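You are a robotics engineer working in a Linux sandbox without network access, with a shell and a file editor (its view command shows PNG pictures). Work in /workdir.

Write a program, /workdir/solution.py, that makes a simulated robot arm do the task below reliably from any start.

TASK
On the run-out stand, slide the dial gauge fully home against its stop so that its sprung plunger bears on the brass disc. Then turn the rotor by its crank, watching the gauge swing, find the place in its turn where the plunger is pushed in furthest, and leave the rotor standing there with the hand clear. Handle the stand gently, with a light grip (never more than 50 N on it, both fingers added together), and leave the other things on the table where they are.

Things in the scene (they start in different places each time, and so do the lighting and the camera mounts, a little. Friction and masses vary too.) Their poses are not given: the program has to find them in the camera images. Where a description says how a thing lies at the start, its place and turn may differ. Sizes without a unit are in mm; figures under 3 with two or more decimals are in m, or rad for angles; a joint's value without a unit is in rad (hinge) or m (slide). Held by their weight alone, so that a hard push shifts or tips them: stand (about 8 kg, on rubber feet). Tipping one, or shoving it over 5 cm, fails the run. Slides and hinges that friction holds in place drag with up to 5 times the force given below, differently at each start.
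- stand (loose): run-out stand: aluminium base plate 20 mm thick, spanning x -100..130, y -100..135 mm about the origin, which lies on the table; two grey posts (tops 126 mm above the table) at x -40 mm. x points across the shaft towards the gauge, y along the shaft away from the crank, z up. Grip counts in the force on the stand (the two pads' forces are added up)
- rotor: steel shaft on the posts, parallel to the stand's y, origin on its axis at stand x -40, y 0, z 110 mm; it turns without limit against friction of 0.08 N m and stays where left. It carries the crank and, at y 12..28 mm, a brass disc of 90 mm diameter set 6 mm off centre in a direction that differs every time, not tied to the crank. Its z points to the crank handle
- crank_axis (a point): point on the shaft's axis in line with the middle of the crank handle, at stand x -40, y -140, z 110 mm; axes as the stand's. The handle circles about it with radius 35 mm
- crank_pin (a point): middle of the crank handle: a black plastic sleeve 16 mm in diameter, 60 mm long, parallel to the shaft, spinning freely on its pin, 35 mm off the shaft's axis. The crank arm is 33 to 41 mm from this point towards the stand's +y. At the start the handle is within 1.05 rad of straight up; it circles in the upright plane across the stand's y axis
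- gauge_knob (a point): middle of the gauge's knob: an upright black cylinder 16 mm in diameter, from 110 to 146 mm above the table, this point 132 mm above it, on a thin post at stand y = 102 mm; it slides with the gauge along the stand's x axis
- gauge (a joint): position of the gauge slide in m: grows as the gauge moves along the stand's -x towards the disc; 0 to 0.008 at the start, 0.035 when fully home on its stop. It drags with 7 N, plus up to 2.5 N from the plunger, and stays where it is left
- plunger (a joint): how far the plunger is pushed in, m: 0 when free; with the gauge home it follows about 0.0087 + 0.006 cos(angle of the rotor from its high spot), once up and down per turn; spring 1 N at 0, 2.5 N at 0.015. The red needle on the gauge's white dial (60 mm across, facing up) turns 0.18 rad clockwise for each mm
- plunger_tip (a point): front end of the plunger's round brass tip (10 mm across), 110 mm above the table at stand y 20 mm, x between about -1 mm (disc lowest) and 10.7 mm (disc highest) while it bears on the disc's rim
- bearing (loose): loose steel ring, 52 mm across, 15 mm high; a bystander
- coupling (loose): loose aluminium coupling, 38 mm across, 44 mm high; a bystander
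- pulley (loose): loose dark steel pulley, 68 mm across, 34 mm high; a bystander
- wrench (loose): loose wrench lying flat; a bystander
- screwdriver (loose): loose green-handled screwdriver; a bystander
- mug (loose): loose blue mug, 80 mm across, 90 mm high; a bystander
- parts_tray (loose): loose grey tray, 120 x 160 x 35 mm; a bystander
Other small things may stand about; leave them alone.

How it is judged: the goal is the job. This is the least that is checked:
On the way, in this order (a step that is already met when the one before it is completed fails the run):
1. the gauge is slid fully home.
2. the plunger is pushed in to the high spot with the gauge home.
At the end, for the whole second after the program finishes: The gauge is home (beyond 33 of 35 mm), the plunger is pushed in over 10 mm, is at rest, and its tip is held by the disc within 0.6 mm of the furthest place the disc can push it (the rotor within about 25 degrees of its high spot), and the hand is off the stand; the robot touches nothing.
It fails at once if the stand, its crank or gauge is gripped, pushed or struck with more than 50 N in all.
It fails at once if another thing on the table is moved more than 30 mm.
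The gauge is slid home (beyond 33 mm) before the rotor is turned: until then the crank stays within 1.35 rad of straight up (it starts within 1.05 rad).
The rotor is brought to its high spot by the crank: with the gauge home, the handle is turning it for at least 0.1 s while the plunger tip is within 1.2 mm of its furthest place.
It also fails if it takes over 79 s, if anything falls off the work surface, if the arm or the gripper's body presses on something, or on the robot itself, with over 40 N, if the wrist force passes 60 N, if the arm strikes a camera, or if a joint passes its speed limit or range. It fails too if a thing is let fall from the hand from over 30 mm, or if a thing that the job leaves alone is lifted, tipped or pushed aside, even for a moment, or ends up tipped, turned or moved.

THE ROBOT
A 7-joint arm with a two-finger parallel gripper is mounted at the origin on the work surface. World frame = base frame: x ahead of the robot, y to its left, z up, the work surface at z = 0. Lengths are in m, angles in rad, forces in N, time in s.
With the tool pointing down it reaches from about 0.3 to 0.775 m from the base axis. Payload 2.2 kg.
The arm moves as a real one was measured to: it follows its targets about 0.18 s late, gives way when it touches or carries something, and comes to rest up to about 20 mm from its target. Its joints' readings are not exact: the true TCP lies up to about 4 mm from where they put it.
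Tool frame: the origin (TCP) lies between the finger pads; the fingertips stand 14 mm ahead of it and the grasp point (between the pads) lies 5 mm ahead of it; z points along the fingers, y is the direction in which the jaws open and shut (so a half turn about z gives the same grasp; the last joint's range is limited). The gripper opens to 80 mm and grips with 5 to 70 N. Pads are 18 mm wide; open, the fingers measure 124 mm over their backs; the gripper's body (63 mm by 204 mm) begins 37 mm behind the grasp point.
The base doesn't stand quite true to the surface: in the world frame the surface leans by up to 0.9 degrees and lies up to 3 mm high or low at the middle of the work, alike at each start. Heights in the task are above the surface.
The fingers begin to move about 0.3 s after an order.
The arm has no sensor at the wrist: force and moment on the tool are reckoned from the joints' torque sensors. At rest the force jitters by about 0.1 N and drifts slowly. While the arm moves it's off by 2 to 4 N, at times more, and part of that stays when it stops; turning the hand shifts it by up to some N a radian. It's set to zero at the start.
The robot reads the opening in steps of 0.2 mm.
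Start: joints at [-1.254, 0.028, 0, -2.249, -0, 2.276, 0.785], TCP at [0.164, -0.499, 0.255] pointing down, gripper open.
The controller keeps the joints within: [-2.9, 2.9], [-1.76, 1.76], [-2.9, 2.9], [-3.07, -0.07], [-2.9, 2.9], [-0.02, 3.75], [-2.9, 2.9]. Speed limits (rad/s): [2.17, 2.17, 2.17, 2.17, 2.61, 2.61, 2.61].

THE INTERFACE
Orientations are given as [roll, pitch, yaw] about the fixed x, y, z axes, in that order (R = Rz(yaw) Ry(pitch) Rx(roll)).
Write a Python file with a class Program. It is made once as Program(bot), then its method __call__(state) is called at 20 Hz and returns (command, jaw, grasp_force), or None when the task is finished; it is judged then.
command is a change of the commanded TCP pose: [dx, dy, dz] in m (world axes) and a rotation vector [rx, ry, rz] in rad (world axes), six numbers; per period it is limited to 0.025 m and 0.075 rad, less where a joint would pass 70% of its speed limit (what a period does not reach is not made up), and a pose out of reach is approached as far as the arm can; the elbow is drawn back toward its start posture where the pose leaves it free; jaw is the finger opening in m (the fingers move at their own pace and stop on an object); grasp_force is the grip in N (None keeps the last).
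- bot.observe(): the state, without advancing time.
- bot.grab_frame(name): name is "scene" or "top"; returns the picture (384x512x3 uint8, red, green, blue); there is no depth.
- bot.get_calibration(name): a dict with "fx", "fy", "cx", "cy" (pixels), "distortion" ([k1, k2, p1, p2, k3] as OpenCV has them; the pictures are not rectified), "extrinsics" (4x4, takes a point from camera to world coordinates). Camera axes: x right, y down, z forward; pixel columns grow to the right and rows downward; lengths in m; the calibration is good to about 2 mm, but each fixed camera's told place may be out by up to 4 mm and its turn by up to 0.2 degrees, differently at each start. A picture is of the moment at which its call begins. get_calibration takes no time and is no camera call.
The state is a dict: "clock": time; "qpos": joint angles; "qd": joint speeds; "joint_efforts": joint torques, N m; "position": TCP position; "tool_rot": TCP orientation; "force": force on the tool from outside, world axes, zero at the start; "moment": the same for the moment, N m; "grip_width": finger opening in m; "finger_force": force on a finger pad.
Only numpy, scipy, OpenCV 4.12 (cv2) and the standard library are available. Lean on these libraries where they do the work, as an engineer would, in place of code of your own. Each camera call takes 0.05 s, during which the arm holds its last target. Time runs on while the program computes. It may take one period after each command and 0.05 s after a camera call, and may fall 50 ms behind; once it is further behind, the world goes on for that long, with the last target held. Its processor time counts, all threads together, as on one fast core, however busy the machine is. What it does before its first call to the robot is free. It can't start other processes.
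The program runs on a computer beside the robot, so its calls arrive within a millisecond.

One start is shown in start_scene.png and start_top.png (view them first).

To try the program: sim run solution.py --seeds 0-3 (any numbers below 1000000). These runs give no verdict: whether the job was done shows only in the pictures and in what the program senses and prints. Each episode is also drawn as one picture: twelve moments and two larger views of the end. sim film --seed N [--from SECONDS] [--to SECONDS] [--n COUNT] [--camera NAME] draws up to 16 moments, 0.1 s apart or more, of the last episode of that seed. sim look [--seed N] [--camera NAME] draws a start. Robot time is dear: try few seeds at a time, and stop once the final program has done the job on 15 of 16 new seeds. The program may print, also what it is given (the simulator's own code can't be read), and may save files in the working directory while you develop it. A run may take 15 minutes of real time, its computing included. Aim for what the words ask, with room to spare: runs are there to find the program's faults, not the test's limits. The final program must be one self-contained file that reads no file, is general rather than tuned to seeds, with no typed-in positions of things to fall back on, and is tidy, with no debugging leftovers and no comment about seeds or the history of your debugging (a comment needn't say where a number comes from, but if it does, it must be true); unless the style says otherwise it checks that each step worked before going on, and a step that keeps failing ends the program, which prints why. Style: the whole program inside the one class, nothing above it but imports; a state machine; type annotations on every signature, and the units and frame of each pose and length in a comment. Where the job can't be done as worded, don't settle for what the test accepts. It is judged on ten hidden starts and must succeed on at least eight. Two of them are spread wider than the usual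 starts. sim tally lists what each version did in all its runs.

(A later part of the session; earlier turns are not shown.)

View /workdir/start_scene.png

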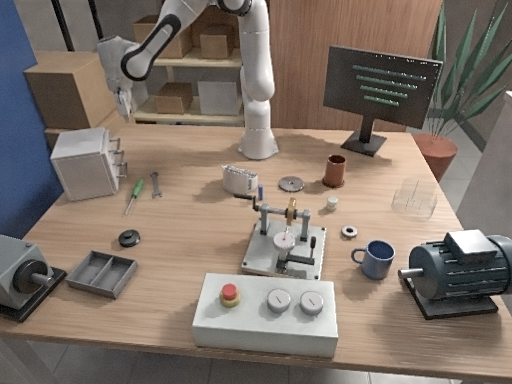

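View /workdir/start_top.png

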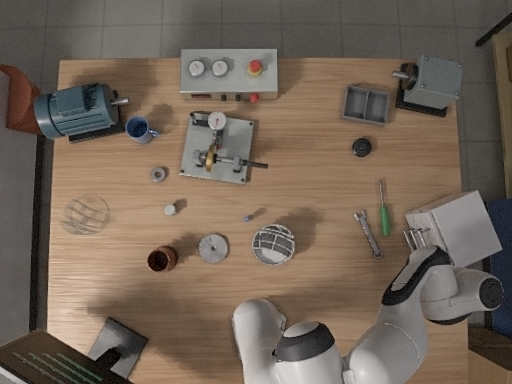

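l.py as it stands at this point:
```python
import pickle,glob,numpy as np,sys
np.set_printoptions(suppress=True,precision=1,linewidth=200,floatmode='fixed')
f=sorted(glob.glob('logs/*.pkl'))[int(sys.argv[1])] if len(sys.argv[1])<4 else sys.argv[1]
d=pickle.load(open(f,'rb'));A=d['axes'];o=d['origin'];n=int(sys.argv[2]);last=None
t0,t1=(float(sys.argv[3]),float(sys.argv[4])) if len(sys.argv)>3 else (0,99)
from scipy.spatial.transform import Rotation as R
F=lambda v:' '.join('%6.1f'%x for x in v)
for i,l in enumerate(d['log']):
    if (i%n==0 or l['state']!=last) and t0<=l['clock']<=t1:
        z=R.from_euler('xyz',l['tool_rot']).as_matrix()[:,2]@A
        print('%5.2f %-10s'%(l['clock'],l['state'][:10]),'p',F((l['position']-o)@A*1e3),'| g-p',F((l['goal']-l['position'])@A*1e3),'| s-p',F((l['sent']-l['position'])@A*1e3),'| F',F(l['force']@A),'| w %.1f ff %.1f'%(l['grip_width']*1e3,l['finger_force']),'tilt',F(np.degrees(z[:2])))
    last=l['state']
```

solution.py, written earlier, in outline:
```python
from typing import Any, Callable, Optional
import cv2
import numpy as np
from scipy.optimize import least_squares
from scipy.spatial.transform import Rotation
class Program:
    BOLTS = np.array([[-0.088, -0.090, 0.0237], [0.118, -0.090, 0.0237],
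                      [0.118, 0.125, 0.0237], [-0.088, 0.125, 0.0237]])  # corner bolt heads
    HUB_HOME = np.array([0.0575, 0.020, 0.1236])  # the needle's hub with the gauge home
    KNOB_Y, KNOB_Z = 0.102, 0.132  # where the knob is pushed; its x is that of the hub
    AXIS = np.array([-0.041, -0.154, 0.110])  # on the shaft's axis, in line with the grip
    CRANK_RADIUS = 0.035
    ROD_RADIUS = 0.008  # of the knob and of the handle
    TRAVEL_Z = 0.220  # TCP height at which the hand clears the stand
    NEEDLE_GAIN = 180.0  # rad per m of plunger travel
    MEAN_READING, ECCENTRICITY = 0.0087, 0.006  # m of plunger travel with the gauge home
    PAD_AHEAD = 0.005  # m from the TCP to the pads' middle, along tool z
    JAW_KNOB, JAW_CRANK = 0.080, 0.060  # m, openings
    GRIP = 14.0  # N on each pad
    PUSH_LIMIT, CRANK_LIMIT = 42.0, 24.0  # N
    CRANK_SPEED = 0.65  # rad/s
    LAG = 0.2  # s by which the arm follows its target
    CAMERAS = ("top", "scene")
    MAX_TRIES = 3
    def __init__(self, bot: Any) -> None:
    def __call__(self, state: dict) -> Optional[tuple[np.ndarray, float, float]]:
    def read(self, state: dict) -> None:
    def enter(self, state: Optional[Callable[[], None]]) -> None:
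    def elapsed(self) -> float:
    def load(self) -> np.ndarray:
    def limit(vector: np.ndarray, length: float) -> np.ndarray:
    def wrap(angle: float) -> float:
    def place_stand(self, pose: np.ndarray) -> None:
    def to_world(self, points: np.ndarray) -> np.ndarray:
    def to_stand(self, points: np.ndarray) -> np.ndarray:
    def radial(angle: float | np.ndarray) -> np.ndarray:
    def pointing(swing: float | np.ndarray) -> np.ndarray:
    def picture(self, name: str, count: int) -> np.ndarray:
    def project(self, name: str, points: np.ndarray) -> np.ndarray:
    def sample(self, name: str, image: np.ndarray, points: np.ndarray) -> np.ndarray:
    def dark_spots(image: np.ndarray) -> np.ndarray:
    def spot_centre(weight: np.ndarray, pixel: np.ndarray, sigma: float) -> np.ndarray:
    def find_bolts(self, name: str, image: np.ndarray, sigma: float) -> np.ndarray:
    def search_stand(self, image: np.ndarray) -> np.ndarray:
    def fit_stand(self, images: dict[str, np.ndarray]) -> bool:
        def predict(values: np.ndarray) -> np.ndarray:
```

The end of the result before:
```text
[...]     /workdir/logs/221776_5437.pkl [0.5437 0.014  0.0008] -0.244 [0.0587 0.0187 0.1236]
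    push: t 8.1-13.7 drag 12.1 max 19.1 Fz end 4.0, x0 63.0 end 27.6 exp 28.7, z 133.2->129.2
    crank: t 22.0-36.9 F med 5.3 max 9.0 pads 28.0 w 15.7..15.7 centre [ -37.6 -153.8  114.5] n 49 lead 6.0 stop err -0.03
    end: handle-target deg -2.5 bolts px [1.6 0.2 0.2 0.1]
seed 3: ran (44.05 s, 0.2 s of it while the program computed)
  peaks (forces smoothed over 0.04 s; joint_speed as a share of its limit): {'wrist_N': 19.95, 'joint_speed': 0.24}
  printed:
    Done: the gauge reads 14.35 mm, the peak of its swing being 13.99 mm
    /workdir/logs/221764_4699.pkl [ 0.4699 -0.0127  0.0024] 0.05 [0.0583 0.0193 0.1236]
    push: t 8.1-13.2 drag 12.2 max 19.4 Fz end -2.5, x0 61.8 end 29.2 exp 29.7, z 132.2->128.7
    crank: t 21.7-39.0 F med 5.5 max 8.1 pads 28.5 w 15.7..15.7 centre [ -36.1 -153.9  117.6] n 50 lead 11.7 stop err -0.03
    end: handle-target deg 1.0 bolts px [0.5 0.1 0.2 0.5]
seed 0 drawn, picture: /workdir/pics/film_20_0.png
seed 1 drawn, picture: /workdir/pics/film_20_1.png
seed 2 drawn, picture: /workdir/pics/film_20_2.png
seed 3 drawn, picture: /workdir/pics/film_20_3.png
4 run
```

View /workdir/pics/film_20_0.png

```bash
cd /workdir; python3 l.py logs/221764_4699.pkl 4 7.5 16;python3 l.py logs/221759_5246.pkl 4 33 41; cat > t3.py <<'E'
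import pickle,sys,numpy as np,cv2
from solution import Program
ims=[]
for f in sys.argv[1:]:
    d=pickle.load(open(f,'rb'));R=np.array(d['readings']);c=d['centre']
    a=np.arctan2(R[:,0]-c[0],R[:,2]-c[2]);e=(a-d['target']+np.pi)%(2*np.pi)-np.pi
    im=np.full((400,630,3),255,np.uint8)
    for t in np.arange(-3.14,3.14,.01): cv2.circle(im,(int(315+100*t),int(400-25*(8.7+6*np.cos(t)))),1,(200,200,200))
    for t,r in zip(e,R[:,3]): cv2.circle(im,(int(315+100*t),int(400-25e3*r)),3,(0,0,255),-1)
    ims.append(im)
cv2.imwrite('o.png',np.vstack([np.hstack(ims[:2]),np.hstack(ims[2:4])]))
E
python3 t3.py logs/2217*
```

View /workdir/o.png

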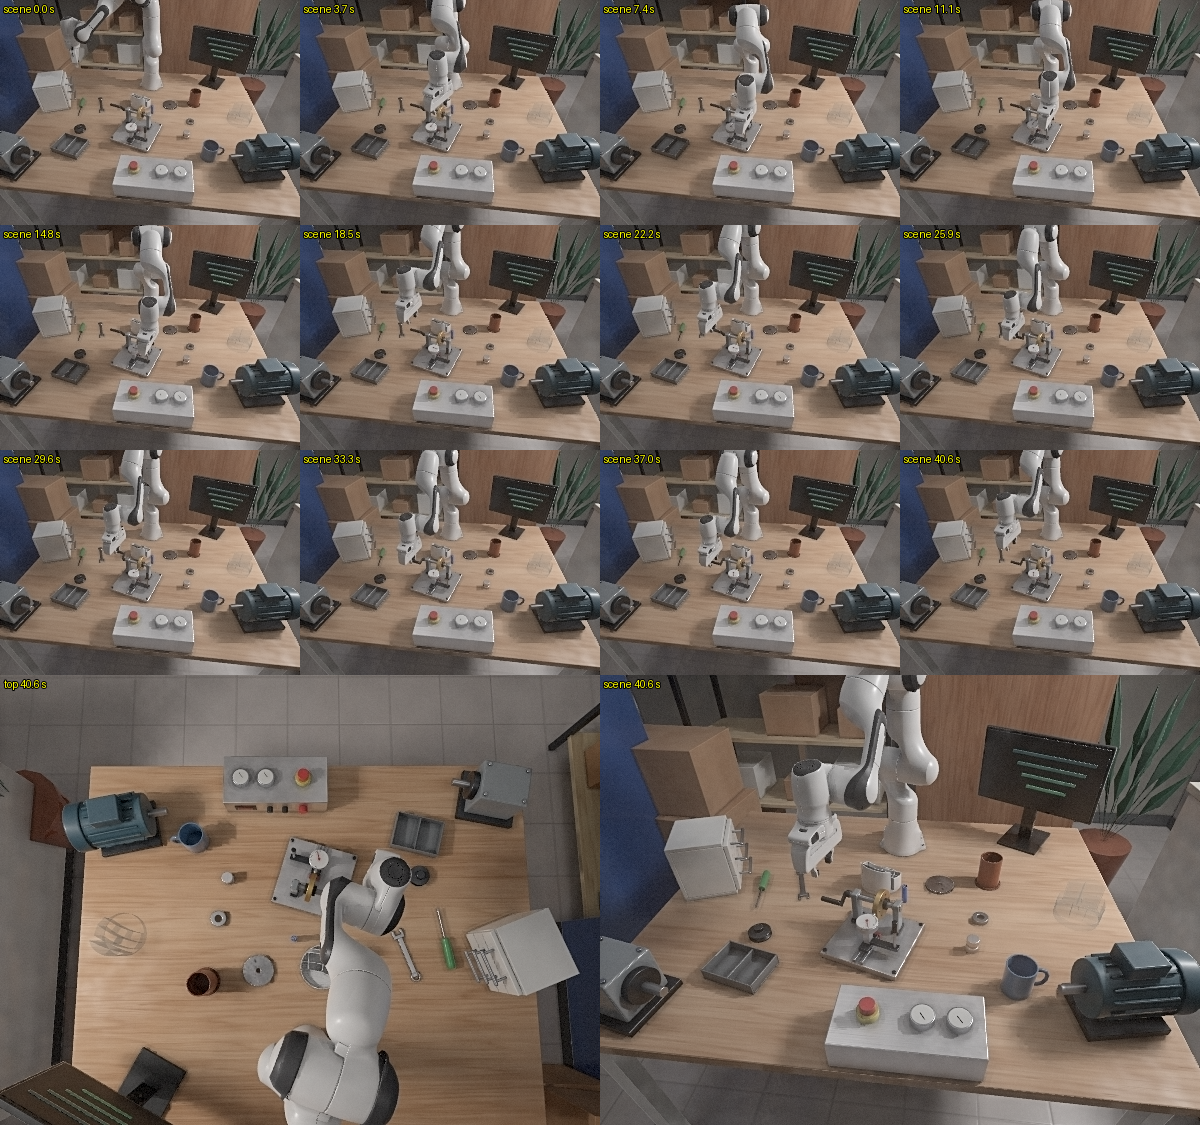

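```text
 7.50 meeting_kn p   69.4  101.7  132.3 | g-p  -11.3    0.3    4.7 | s-p   -7.3   -0.5    7.0 | F   -1.9   -2.6    0.1 | w 79.9 ff 0.0 tilt   -0.8   -0.0
 7.70 meeting_kn p   66.9  101.5  131.8 | g-p  -11.8    0.5    5.2 | s-p   -7.8   -0.3    7.6 | F   -1.2   -2.5    0.1 | w 79.9 ff 0.0 tilt   -0.8   -0.1
 7.90 meeting_kn p   64.0  101.3  132.1 | g-p  -11.9    0.7    4.9 | s-p   -7.9   -0.1    7.3 | F   -1.1   -2.6   -0.9 | w 79.9 ff 0.0 tilt   -0.8   -0.3
 8.05 pushing    p   61.8  101.1  132.2 | g-p  -12.0    0.9    4.8 | s-p   -8.0    0.1    7.1 | F    1.6   -2.4   -2.7 | w 79.9 ff 1.5 tilt   -0.8   -0.3
 8.10 pushing    p   61.8  101.2  132.1 | g-p  -12.7    0.8    4.9 | s-p   -8.7    0.0    6.7 | F    0.9   -2.3   -2.1 | w 80.1 ff 1.1 tilt   -0.6   -0.3
 8.30 pushing    p   61.7  101.2  131.8 | g-p  -15.6    0.8    5.2 | s-p  -11.6    0.0    5.1 | F    1.5   -2.5   -1.5 | w 80.1 ff 1.5 tilt   -0.3   -0.4
 8.50 pushing    p   61.5  101.2  131.5 | g-p  -18.4    0.8    5.5 | s-p  -14.4   -0.0    3.4 | F    2.7   -2.5   -1.5 | w 80.1 ff 2.2 tilt    0.1   -0.4
 8.70 pushing    p   61.3  101.3  131.2 | g-p  -21.2    0.7    5.8 | s-p  -17.3   -0.1    1.7 | F    4.1   -2.1   -1.0 | w 80.1 ff 2.8 tilt    0.5   -0.4
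 8.90 pushing    p   61.2  101.4  130.8 | g-p  -24.1    0.6    6.2 | s-p  -20.1   -0.2    0.0 | F    5.1   -1.8   -0.6 | w 80.1 ff 3.5 tilt    0.9   -0.3
 9.10 pushing    p   61.1  101.5  130.5 | g-p  -27.0    0.5    6.5 | s-p  -23.0   -0.3   -1.6 | F    6.6   -1.6   -0.1 | w 80.1 ff 4.1 tilt    1.3   -0.3
 9.30 pushing    p   61.0  101.5  130.2 | g-p  -29.9    0.5    6.8 | s-p  -25.9   -0.3   -3.3 | F    7.3   -1.5    0.6 | w 80.1 ff 4.8 tilt    1.6   -0.3
 9.50 pushing    p   60.8  101.6  129.9 | g-p  -32.7    0.4    7.1 | s-p  -28.8   -0.4   -4.0 | F    8.5   -1.7    1.1 | w 80.1 ff 5.5 tilt    2.0   -0.2
 9.70 pushing    p   60.6  101.7  129.6 | g-p  -35.5    0.3    7.4 | s-p  -31.5   -0.5   -3.7 | F    9.7   -1.6    1.0 | w 80.1 ff 6.0 tilt    2.3   -0.2
 9.90 pushing    p   58.8  101.7  129.5 | g-p  -36.8    0.3    7.5 | s-p  -32.8   -0.5   -3.7 | F   10.1   -1.7    0.6 | w 80.1 ff 6.1 tilt    2.4   -0.2
10.10 pushing    p   55.9  101.8  129.5 | g-p  -36.8    0.2    7.5 | s-p  -32.8   -0.6   -3.6 | F   10.6   -1.1    0.4 | w 80.1 ff 6.1 tilt    2.4   -0.2
10.30 pushing    p   52.9  101.8  129.5 | g-p  -36.8    0.2    7.5 | s-p  -32.8   -0.6   -3.6 | F   10.4   -2.1    0.3 | w 80.1 ff 6.1 tilt    2.4   -0.2
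10.50 pushing    p   49.9  101.8  129.5 | g-p  -36.8    0.2    7.5 | s-p  -32.8   -0.6   -3.6 | F    9.5   -1.7    0.2 | w 80.1 ff 6.1 tilt    2.4   -0.2
10.70 pushing    p   46.9  101.8  129.5 | g-p  -36.8    0.2    7.5 | s-p  -32.8   -0.6   -3.6 | F   10.0   -1.7   -0.6 | w 80.1 ff 6.1 tilt    2.4   -0.2
10.90 pushing    p   43.8  101.9  129.5 | g-p  -36.8    0.1    7.5 | s-p  -32.8   -0.7   -3.6 | F   10.0   -1.7   -0.0 | w 80.1 ff 6.1 tilt    2.4   -0.2
11.10 pushing    p   40.8  101.9  129.4 | g-p  -36.7    0.1    7.6 | s-p  -32.8   -0.7   -3.6 | F   10.4   -1.7   -0.4 | w 80.1 ff 6.1 tilt    2.3   -0.2
11.30 pushing    p   37.8  101.9  129.4 | g-p  -36.7    0.1    7.6 | s-p  -32.7   -0.7   -3.5 | F   10.1   -2.0   -1.0 | w 80.1 ff 6.1 tilt    2.3   -0.2
11.50 pushing    p   34.8  101.9  129.4 | g-p  -36.7    0.1    7.6 | s-p  -32.7   -0.7   -3.5 | F    9.8   -1.5   -1.5 | w 80.1 ff 6.1 tilt    2.3   -0.2
11.70 pushing    p   33.0  101.9  129.3 | g-p  -37.2    0.1    7.7 | s-p  -33.2   -0.7   -3.4 | F   10.7   -1.6   -2.0 | w 80.1 ff 6.6 tilt    2.4   -0.2
11.90 pushing    p   31.0  101.9  129.3 | g-p  -36.9    0.1    7.7 | s-p  -32.9   -0.7   -3.4 | F   11.0   -1.5   -2.4 | w 80.1 ff 6.7 tilt    2.5   -0.2
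12.10 pushing    p   29.5  102.0  129.3 | g-p  -36.9    0.0    7.7 | s-p  -32.9   -0.8   -3.4 | F   11.2   -1.5   -2.5 | w 80.1 ff 6.8 tilt    2.5   -0.2
12.30 pushing    p   29.4  102.0  129.1 | g-p  -38.4    0.0    7.9 | s-p  -34.4   -0.8   -3.3 | F   12.8   -1.4   -3.2 | w 80.1 ff 7.5 tilt    2.6   -0.2
12.50 pushing    p   29.3  102.0  129.1 | g-p  -39.9   -0.0    7.9 | s-p  -35.9   -0.8   -3.2 | F   13.7   -1.4   -3.6 | w 80.1 ff 8.0 tilt    2.8   -0.2
12.70 pushing    p   29.3  102.0  129.0 | g-p  -41.5   -0.0    8.0 | s-p  -37.5   -0.8   -3.1 | F   14.6   -1.3   -4.2 | w 80.1 ff 8.5 tilt    2.9   -0.1
12.90 pushing    p   29.2  102.1  128.9 | g-p  -43.0   -0.1    8.1 | s-p  -39.0   -0.9   -3.0 | F   15.4   -1.1   -4.5 | w 80.1 ff 9.0 tilt    3.0   -0.1
13.10 pushing    p   29.2  102.1  128.8 | g-p  -44.6   -0.1    8.2 | s-p  -40.6   -0.9   -2.9 | F   16.4   -1.0   -5.0 | w 80.1 ff 9.5 tilt    3.1   -0.1
13.25 moving     p   29.1  102.1  128.7 | g-p    0.0    0.0    0.0 | s-p  -21.4   -0.5   -1.5 | F   17.1   -1.1   -5.3 | w 80.1 ff 9.8 tilt    3.2   -0.1
13.30 moving     p   29.1  102.1  128.7 | g-p    0.4   -0.0    0.0 | s-p   -1.4   -0.0   -0.1 | F   17.3   -1.0   -5.4 | w 80.1 ff 10.0 tilt    3.3   -0.1
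13.50 moving     p   30.2  101.9  129.5 | g-p    6.2    0.2   -0.8 | s-p    6.2    0.2   -0.8 | F   -0.5   -1.0   -2.6 | w 80.1 ff 1.1 tilt    2.5   -0.2
13.70 moving     p   31.0  101.2  129.7 | g-p   13.1    0.9   -1.0 | s-p   13.1    0.9   -1.0 | F   -2.8   -1.1   -3.1 | w 79.9 ff 0.0 tilt    1.2   -0.4
13.90 moving     p   36.3  100.4  128.4 | g-p    8.9    1.7    0.3 | s-p    8.9    1.7    0.3 | F   -4.6   -1.2   -2.5 | w 79.9 ff 0.0 tilt    0.9   -0.5
14.00 leave_knob p   38.6  100.4  127.7 | g-p    6.6    1.7    1.0 | s-p    7.2    1.9    1.1 | F   -4.2   -1.2   -2.0 | w 79.9 ff 0.0 tilt    0.9   -0.5
14.05 moving     p   39.2  100.4  127.4 | g-p    5.9    1.7    1.3 | s-p    6.6    1.8    1.4 | F   -4.5   -1.0   -1.9 | w 79.9 ff 0.0 tilt    0.9   -0.5
14.10 moving     p   39.6  100.5  127.2 | g-p    5.5    1.6    2.3 | s-p    6.2    1.8    2.4 | F   -4.5   -0.9   -2.1 | w 79.9 ff 0.0 tilt    0.9   -0.5
14.30 moving     p   40.5  100.6  127.4 | g-p    4.6    1.5   18.1 | s-p    5.3    1.7   18.2 | F   -4.7   -0.9   -2.6 | w 79.9 ff 0.0 tilt    0.8   -0.5
14.50 moving     p   43.6  100.8  132.9 | g-p    1.5    1.3   40.5 | s-p    2.2    1.5   40.5 | F   -4.4   -1.0   -4.6 | w 79.9 ff 0.0 tilt    0.5   -0.5
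14.70 moving     p   47.0  100.8  155.7 | g-p   -1.9    1.3   45.9 | s-p   -1.2    1.5   46.0 | F   -4.8   -0.4   -4.8 | w 79.9 ff 0.0 tilt    0.3   -0.7
14.90 moving     p   47.9  100.8  187.8 | g-p   -2.7    1.3   31.0 | s-p   -2.1    1.5   31.1 | F   -4.1   -2.5   -3.7 | w 79.9 ff 0.0 tilt    0.4   -0.7
15.10 moving     p   46.8  100.8  210.1 | g-p   -1.7    1.3    9.9 | s-p   -1.0    1.5   10.0 | F   -4.3   -4.1   -3.6 | w 79.9 ff 0.0 tilt    0.7   -0.7
15.20 over_handl p   46.4  100.8  214.0 | g-p   -1.2    1.3    6.0 | s-p   -0.7    1.6    6.7 | F   -3.6   -3.8   -2.8 | w 79.9 ff 0.0 tilt    0.7   -0.7
15.25 moving     p   46.3  100.8  214.4 | g-p   -1.2    1.3    5.6 | s-p   -0.6    1.6    6.3 | F   -3.5   -3.7   -2.9 | w 79.9 ff 0.0 tilt    0.8   -0.7
15.30 moving     p   46.2  100.8  214.3 | g-p   -1.4    0.6    5.7 | s-p   -0.9    0.9    6.4 | F   -3.5   -3.7   -3.2 | w 79.9 ff 0.0 tilt    0.7   -0.7
15.50 moving     p   46.1  100.2  214.2 | g-p   -7.9  -14.1    5.8 | s-p   -7.4  -13.8    6.5 | F   -3.2   -3.1   -3.3 | w 79.9 ff 0.0 tilt    0.7   -0.8
15.70 moving     p   45.8   90.5  213.5 | g-p  -21.1  -35.5    6.5 | s-p  -20.6  -35.2    7.2 | F   -0.9   -1.3   -1.7 | w 69.2 ff 0.0 tilt    0.5   -0.8
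15.90 moving     p   37.1   61.9  211.8 | g-p  -30.4  -48.4    8.2 | s-p  -29.9  -48.1    8.9 | F   -2.3   -1.8   -1.2 | w 60.2 ff 0.0 tilt   -0.1   -1.0
33.12 seeking    p   -3.4 -153.1  111.8 | g-p   -1.3   -0.6  -10.1 | s-p   -1.3   -0.6  -10.1 | F   -1.5  -14.1    4.7 | w 15.7 ff 14.0 tilt    0.6   -0.3
33.32 seeking    p   -3.9 -153.1  107.8 | g-p   -2.0   -0.7   -8.1 | s-p   -2.0   -0.7   -8.1 | F   -0.6  -13.8    3.9 | w 15.7 ff 14.0 tilt    0.5   -0.3
33.52 seeking    p   -4.5 -153.0  104.8 | g-p   -2.2   -0.7   -6.4 | s-p   -2.2   -0.7   -6.4 | F   -1.2  -13.5    3.0 | w 15.7 ff 14.0 tilt    0.4   -0.3
33.72 seeking    p   -5.1 -153.0  102.8 | g-p   -2.2   -0.8   -5.4 | s-p   -2.2   -0.8   -5.4 | F   -1.3  -13.7    2.4 | w 15.7 ff 14.0 tilt    0.3   -0.3
33.92 seeking    p   -5.5 -153.0  101.6 | g-p   -2.2   -0.8   -5.2 | s-p   -2.2   -0.8   -5.2 | F   -1.8  -14.4    3.0 | w 15.7 ff 14.0 tilt    0.2   -0.3
34.12 seeking    p   -5.8 -152.9  100.7 | g-p   -2.3   -0.8   -5.1 | s-p   -2.3   -0.8   -5.1 | F   -2.1  -14.6    2.9 | w 15.7 ff 14.0 tilt    0.1   -0.3
34.32 seeking    p   -6.1 -152.9   99.8 | g-p   -2.5   -0.8   -5.1 | s-p   -2.5   -0.8   -5.1 | F   -2.3  -14.6    2.8 | w 15.7 ff 14.0 tilt   -0.0   -0.3
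34.52 seeking    p   -6.5 -152.9   99.0 | g-p   -2.6   -0.8   -5.0 | s-p   -2.6   -0.8   -5.0 | F   -2.4  -14.8    3.4 | w 15.7 ff 14.0 tilt   -0.1   -0.3
34.72 seeking    p   -6.8 -152.9   98.2 | g-p   -2.7   -0.8   -5.0 | s-p   -2.7   -0.8   -5.0 | F   -2.8  -14.4    4.0 | w 15.7 ff 14.0 tilt   -0.2   -0.3
34.92 seeking    p   -7.2 -152.9   97.5 | g-p   -2.9   -0.8   -5.1 | s-p   -2.9   -0.8   -5.1 | F   -2.5  -14.6    3.8 | w 15.7 ff 14.0 tilt   -0.2   -0.3
35.12 seeking    p   -7.6 -152.9   96.7 | g-p   -3.1   -0.9   -5.1 | s-p   -3.1   -0.9   -5.1 | F   -2.3  -14.4    3.3 | w 15.7 ff 14.0 tilt   -0.2   -0.3
35.32 seeking    p   -8.1 -152.9   95.9 | g-p   -3.3   -0.9   -5.0 | s-p   -3.3   -0.9   -5.0 | F   -2.6  -14.5    3.1 | w 15.7 ff 14.0 tilt   -0.2   -0.3
35.52 seeking    p   -8.7 -152.8   95.0 | g-p   -3.4   -0.9   -5.0 | s-p   -3.4   -0.9   -5.0 | F   -2.1  -15.0    2.9 | w 15.7 ff 14.0 tilt   -0.2   -0.3
35.72 seeking    p   -9.2 -152.8   94.2 | g-p   -3.6   -0.9   -4.9 | s-p   -3.6   -0.9   -4.9 | F   -2.3  -15.0    2.9 | w 15.7 ff 14.0 tilt   -0.2   -0.3
35.82 releasing  p   -9.5 -152.8   93.8 | g-p    0.0    0.0    0.0 | s-p    0.0    0.0    0.0 | F   -2.6  -15.4    2.9 | w 15.7 ff 14.0 tilt   -0.2   -0.3
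35.92 releasing  p   -9.7 -152.8   93.5 | g-p    0.2   -0.0    0.3 | s-p    0.2   -0.0    0.3 | F   -2.8  -15.5    2.6 | w 15.7 ff 14.0 tilt   -0.2   -0.3
36.12 releasing  p   -9.7 -152.8   93.5 | g-p    0.2   -0.0    0.3 | s-p    0.2   -0.0    0.3 | F   -2.7  -15.4    2.6 | w 15.7 ff 14.0 tilt   -0.2   -0.3
36.32 releasing  p   -9.7 -152.8   93.5 | g-p    0.2   -0.0    0.3 | s-p    0.2   -0.0    0.3 | F   -2.8  -15.4    2.5 | w 15.7 ff 14.0 tilt   -0.2   -0.3
36.52 releasing  p   -9.8 -152.8   93.4 | g-p    0.3   -0.0    0.4 | s-p    0.3   -0.0    0.4 | F   -3.4  -15.4    1.7 | w 21.8 ff 0.0 tilt   -0.2   -0.3
36.72 releasing  p   -9.8 -152.8   93.4 | g-p    0.3   -0.0    0.4 | s-p    0.3   -0.0    0.4 | F   -3.7  -15.4    1.7 | w 41.3 ff 0.0 tilt   -0.2   -0.3
36.92 moving     p   -9.8 -152.8   93.4 | g-p    0.3   -0.0    0.4 | s-p    0.3   -0.0    0.4 | F   -3.6  -15.3    1.8 | w 58.6 ff 0.0 tilt   -0.2   -0.3
37.12 moving     p   -9.8 -152.8   93.4 | g-p    0.2   -0.0    5.9 | s-p    0.2   -0.0    5.9 | F   -3.6  -15.3    1.7 | w 59.9 ff 0.0 tilt   -0.2   -0.3
37.32 moving     p   -9.7 -152.8   93.5 | g-p    0.2   -0.0   20.5 | s-p    0.2   -0.0   20.5 | F   -3.8  -15.6    1.5 | w 59.9 ff 0.0 tilt   -0.2   -0.3
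37.52 moving     p   -8.0 -152.9  100.4 | g-p   -1.6    0.1   34.2 | s-p   -1.6    0.1   34.2 | F   -3.8  -15.6   -1.0 | w 59.9 ff 0.0 tilt    0.2   -0.3
37.72 moving     p   -7.3 -152.9  120.0 | g-p   -2.3    0.1   38.3 | s-p   -2.3    0.1   38.3 | F   -4.5  -16.4   -1.3 | w 59.9 ff 0.0 tilt    0.2   -0.3
37.92 moving     p   -7.7 -152.8  145.0 | g-p   -2.0    0.0   36.7 | s-p   -2.0    0.0   36.7 | F   -4.4  -15.0   -1.2 | w 59.9 ff 0.0 tilt    0.3   -0.3
38.12 moving     p   -8.6 -152.7  169.3 | g-p   -1.1   -0.1   32.5 | s-p   -1.1   -0.1   32.5 | F   -3.9  -15.5   -3.0 | w 59.9 ff 0.0 tilt    0.3   -0.3
38.32 moving     p   -9.0 -152.7  190.4 | g-p   -0.8   -0.1   25.2 | s-p   -0.8   -0.1   25.2 | F   -1.6  -14.4   -2.5 | w 59.9 ff 0.0 tilt    0.4   -0.2
38.52 moving     p   -9.2 -152.7  205.6 | g-p   -0.6   -0.1   14.4 | s-p   -0.6   -0.1   14.4 | F   -2.5  -14.5   -1.7 | w 59.9 ff 0.0 tilt    0.4   -0.2
38.72 check_high p   -9.5 -152.6  211.9 | g-p   -0.3   -0.2    8.1 | s-p   -0.3   -0.2    8.9 | F   -2.9  -14.1   -2.5 | w 59.9 ff 0.0 tilt    0.5   -0.2
38.77 end        p   -9.5 -152.6  212.1 | g-p   -0.2   -0.2    7.9 | s-p   -0.3   -0.2    8.7 | F   -2.8  -14.2   -2.7 | w 59.9 ff 0.0 tilt    0.5   -0.2
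```

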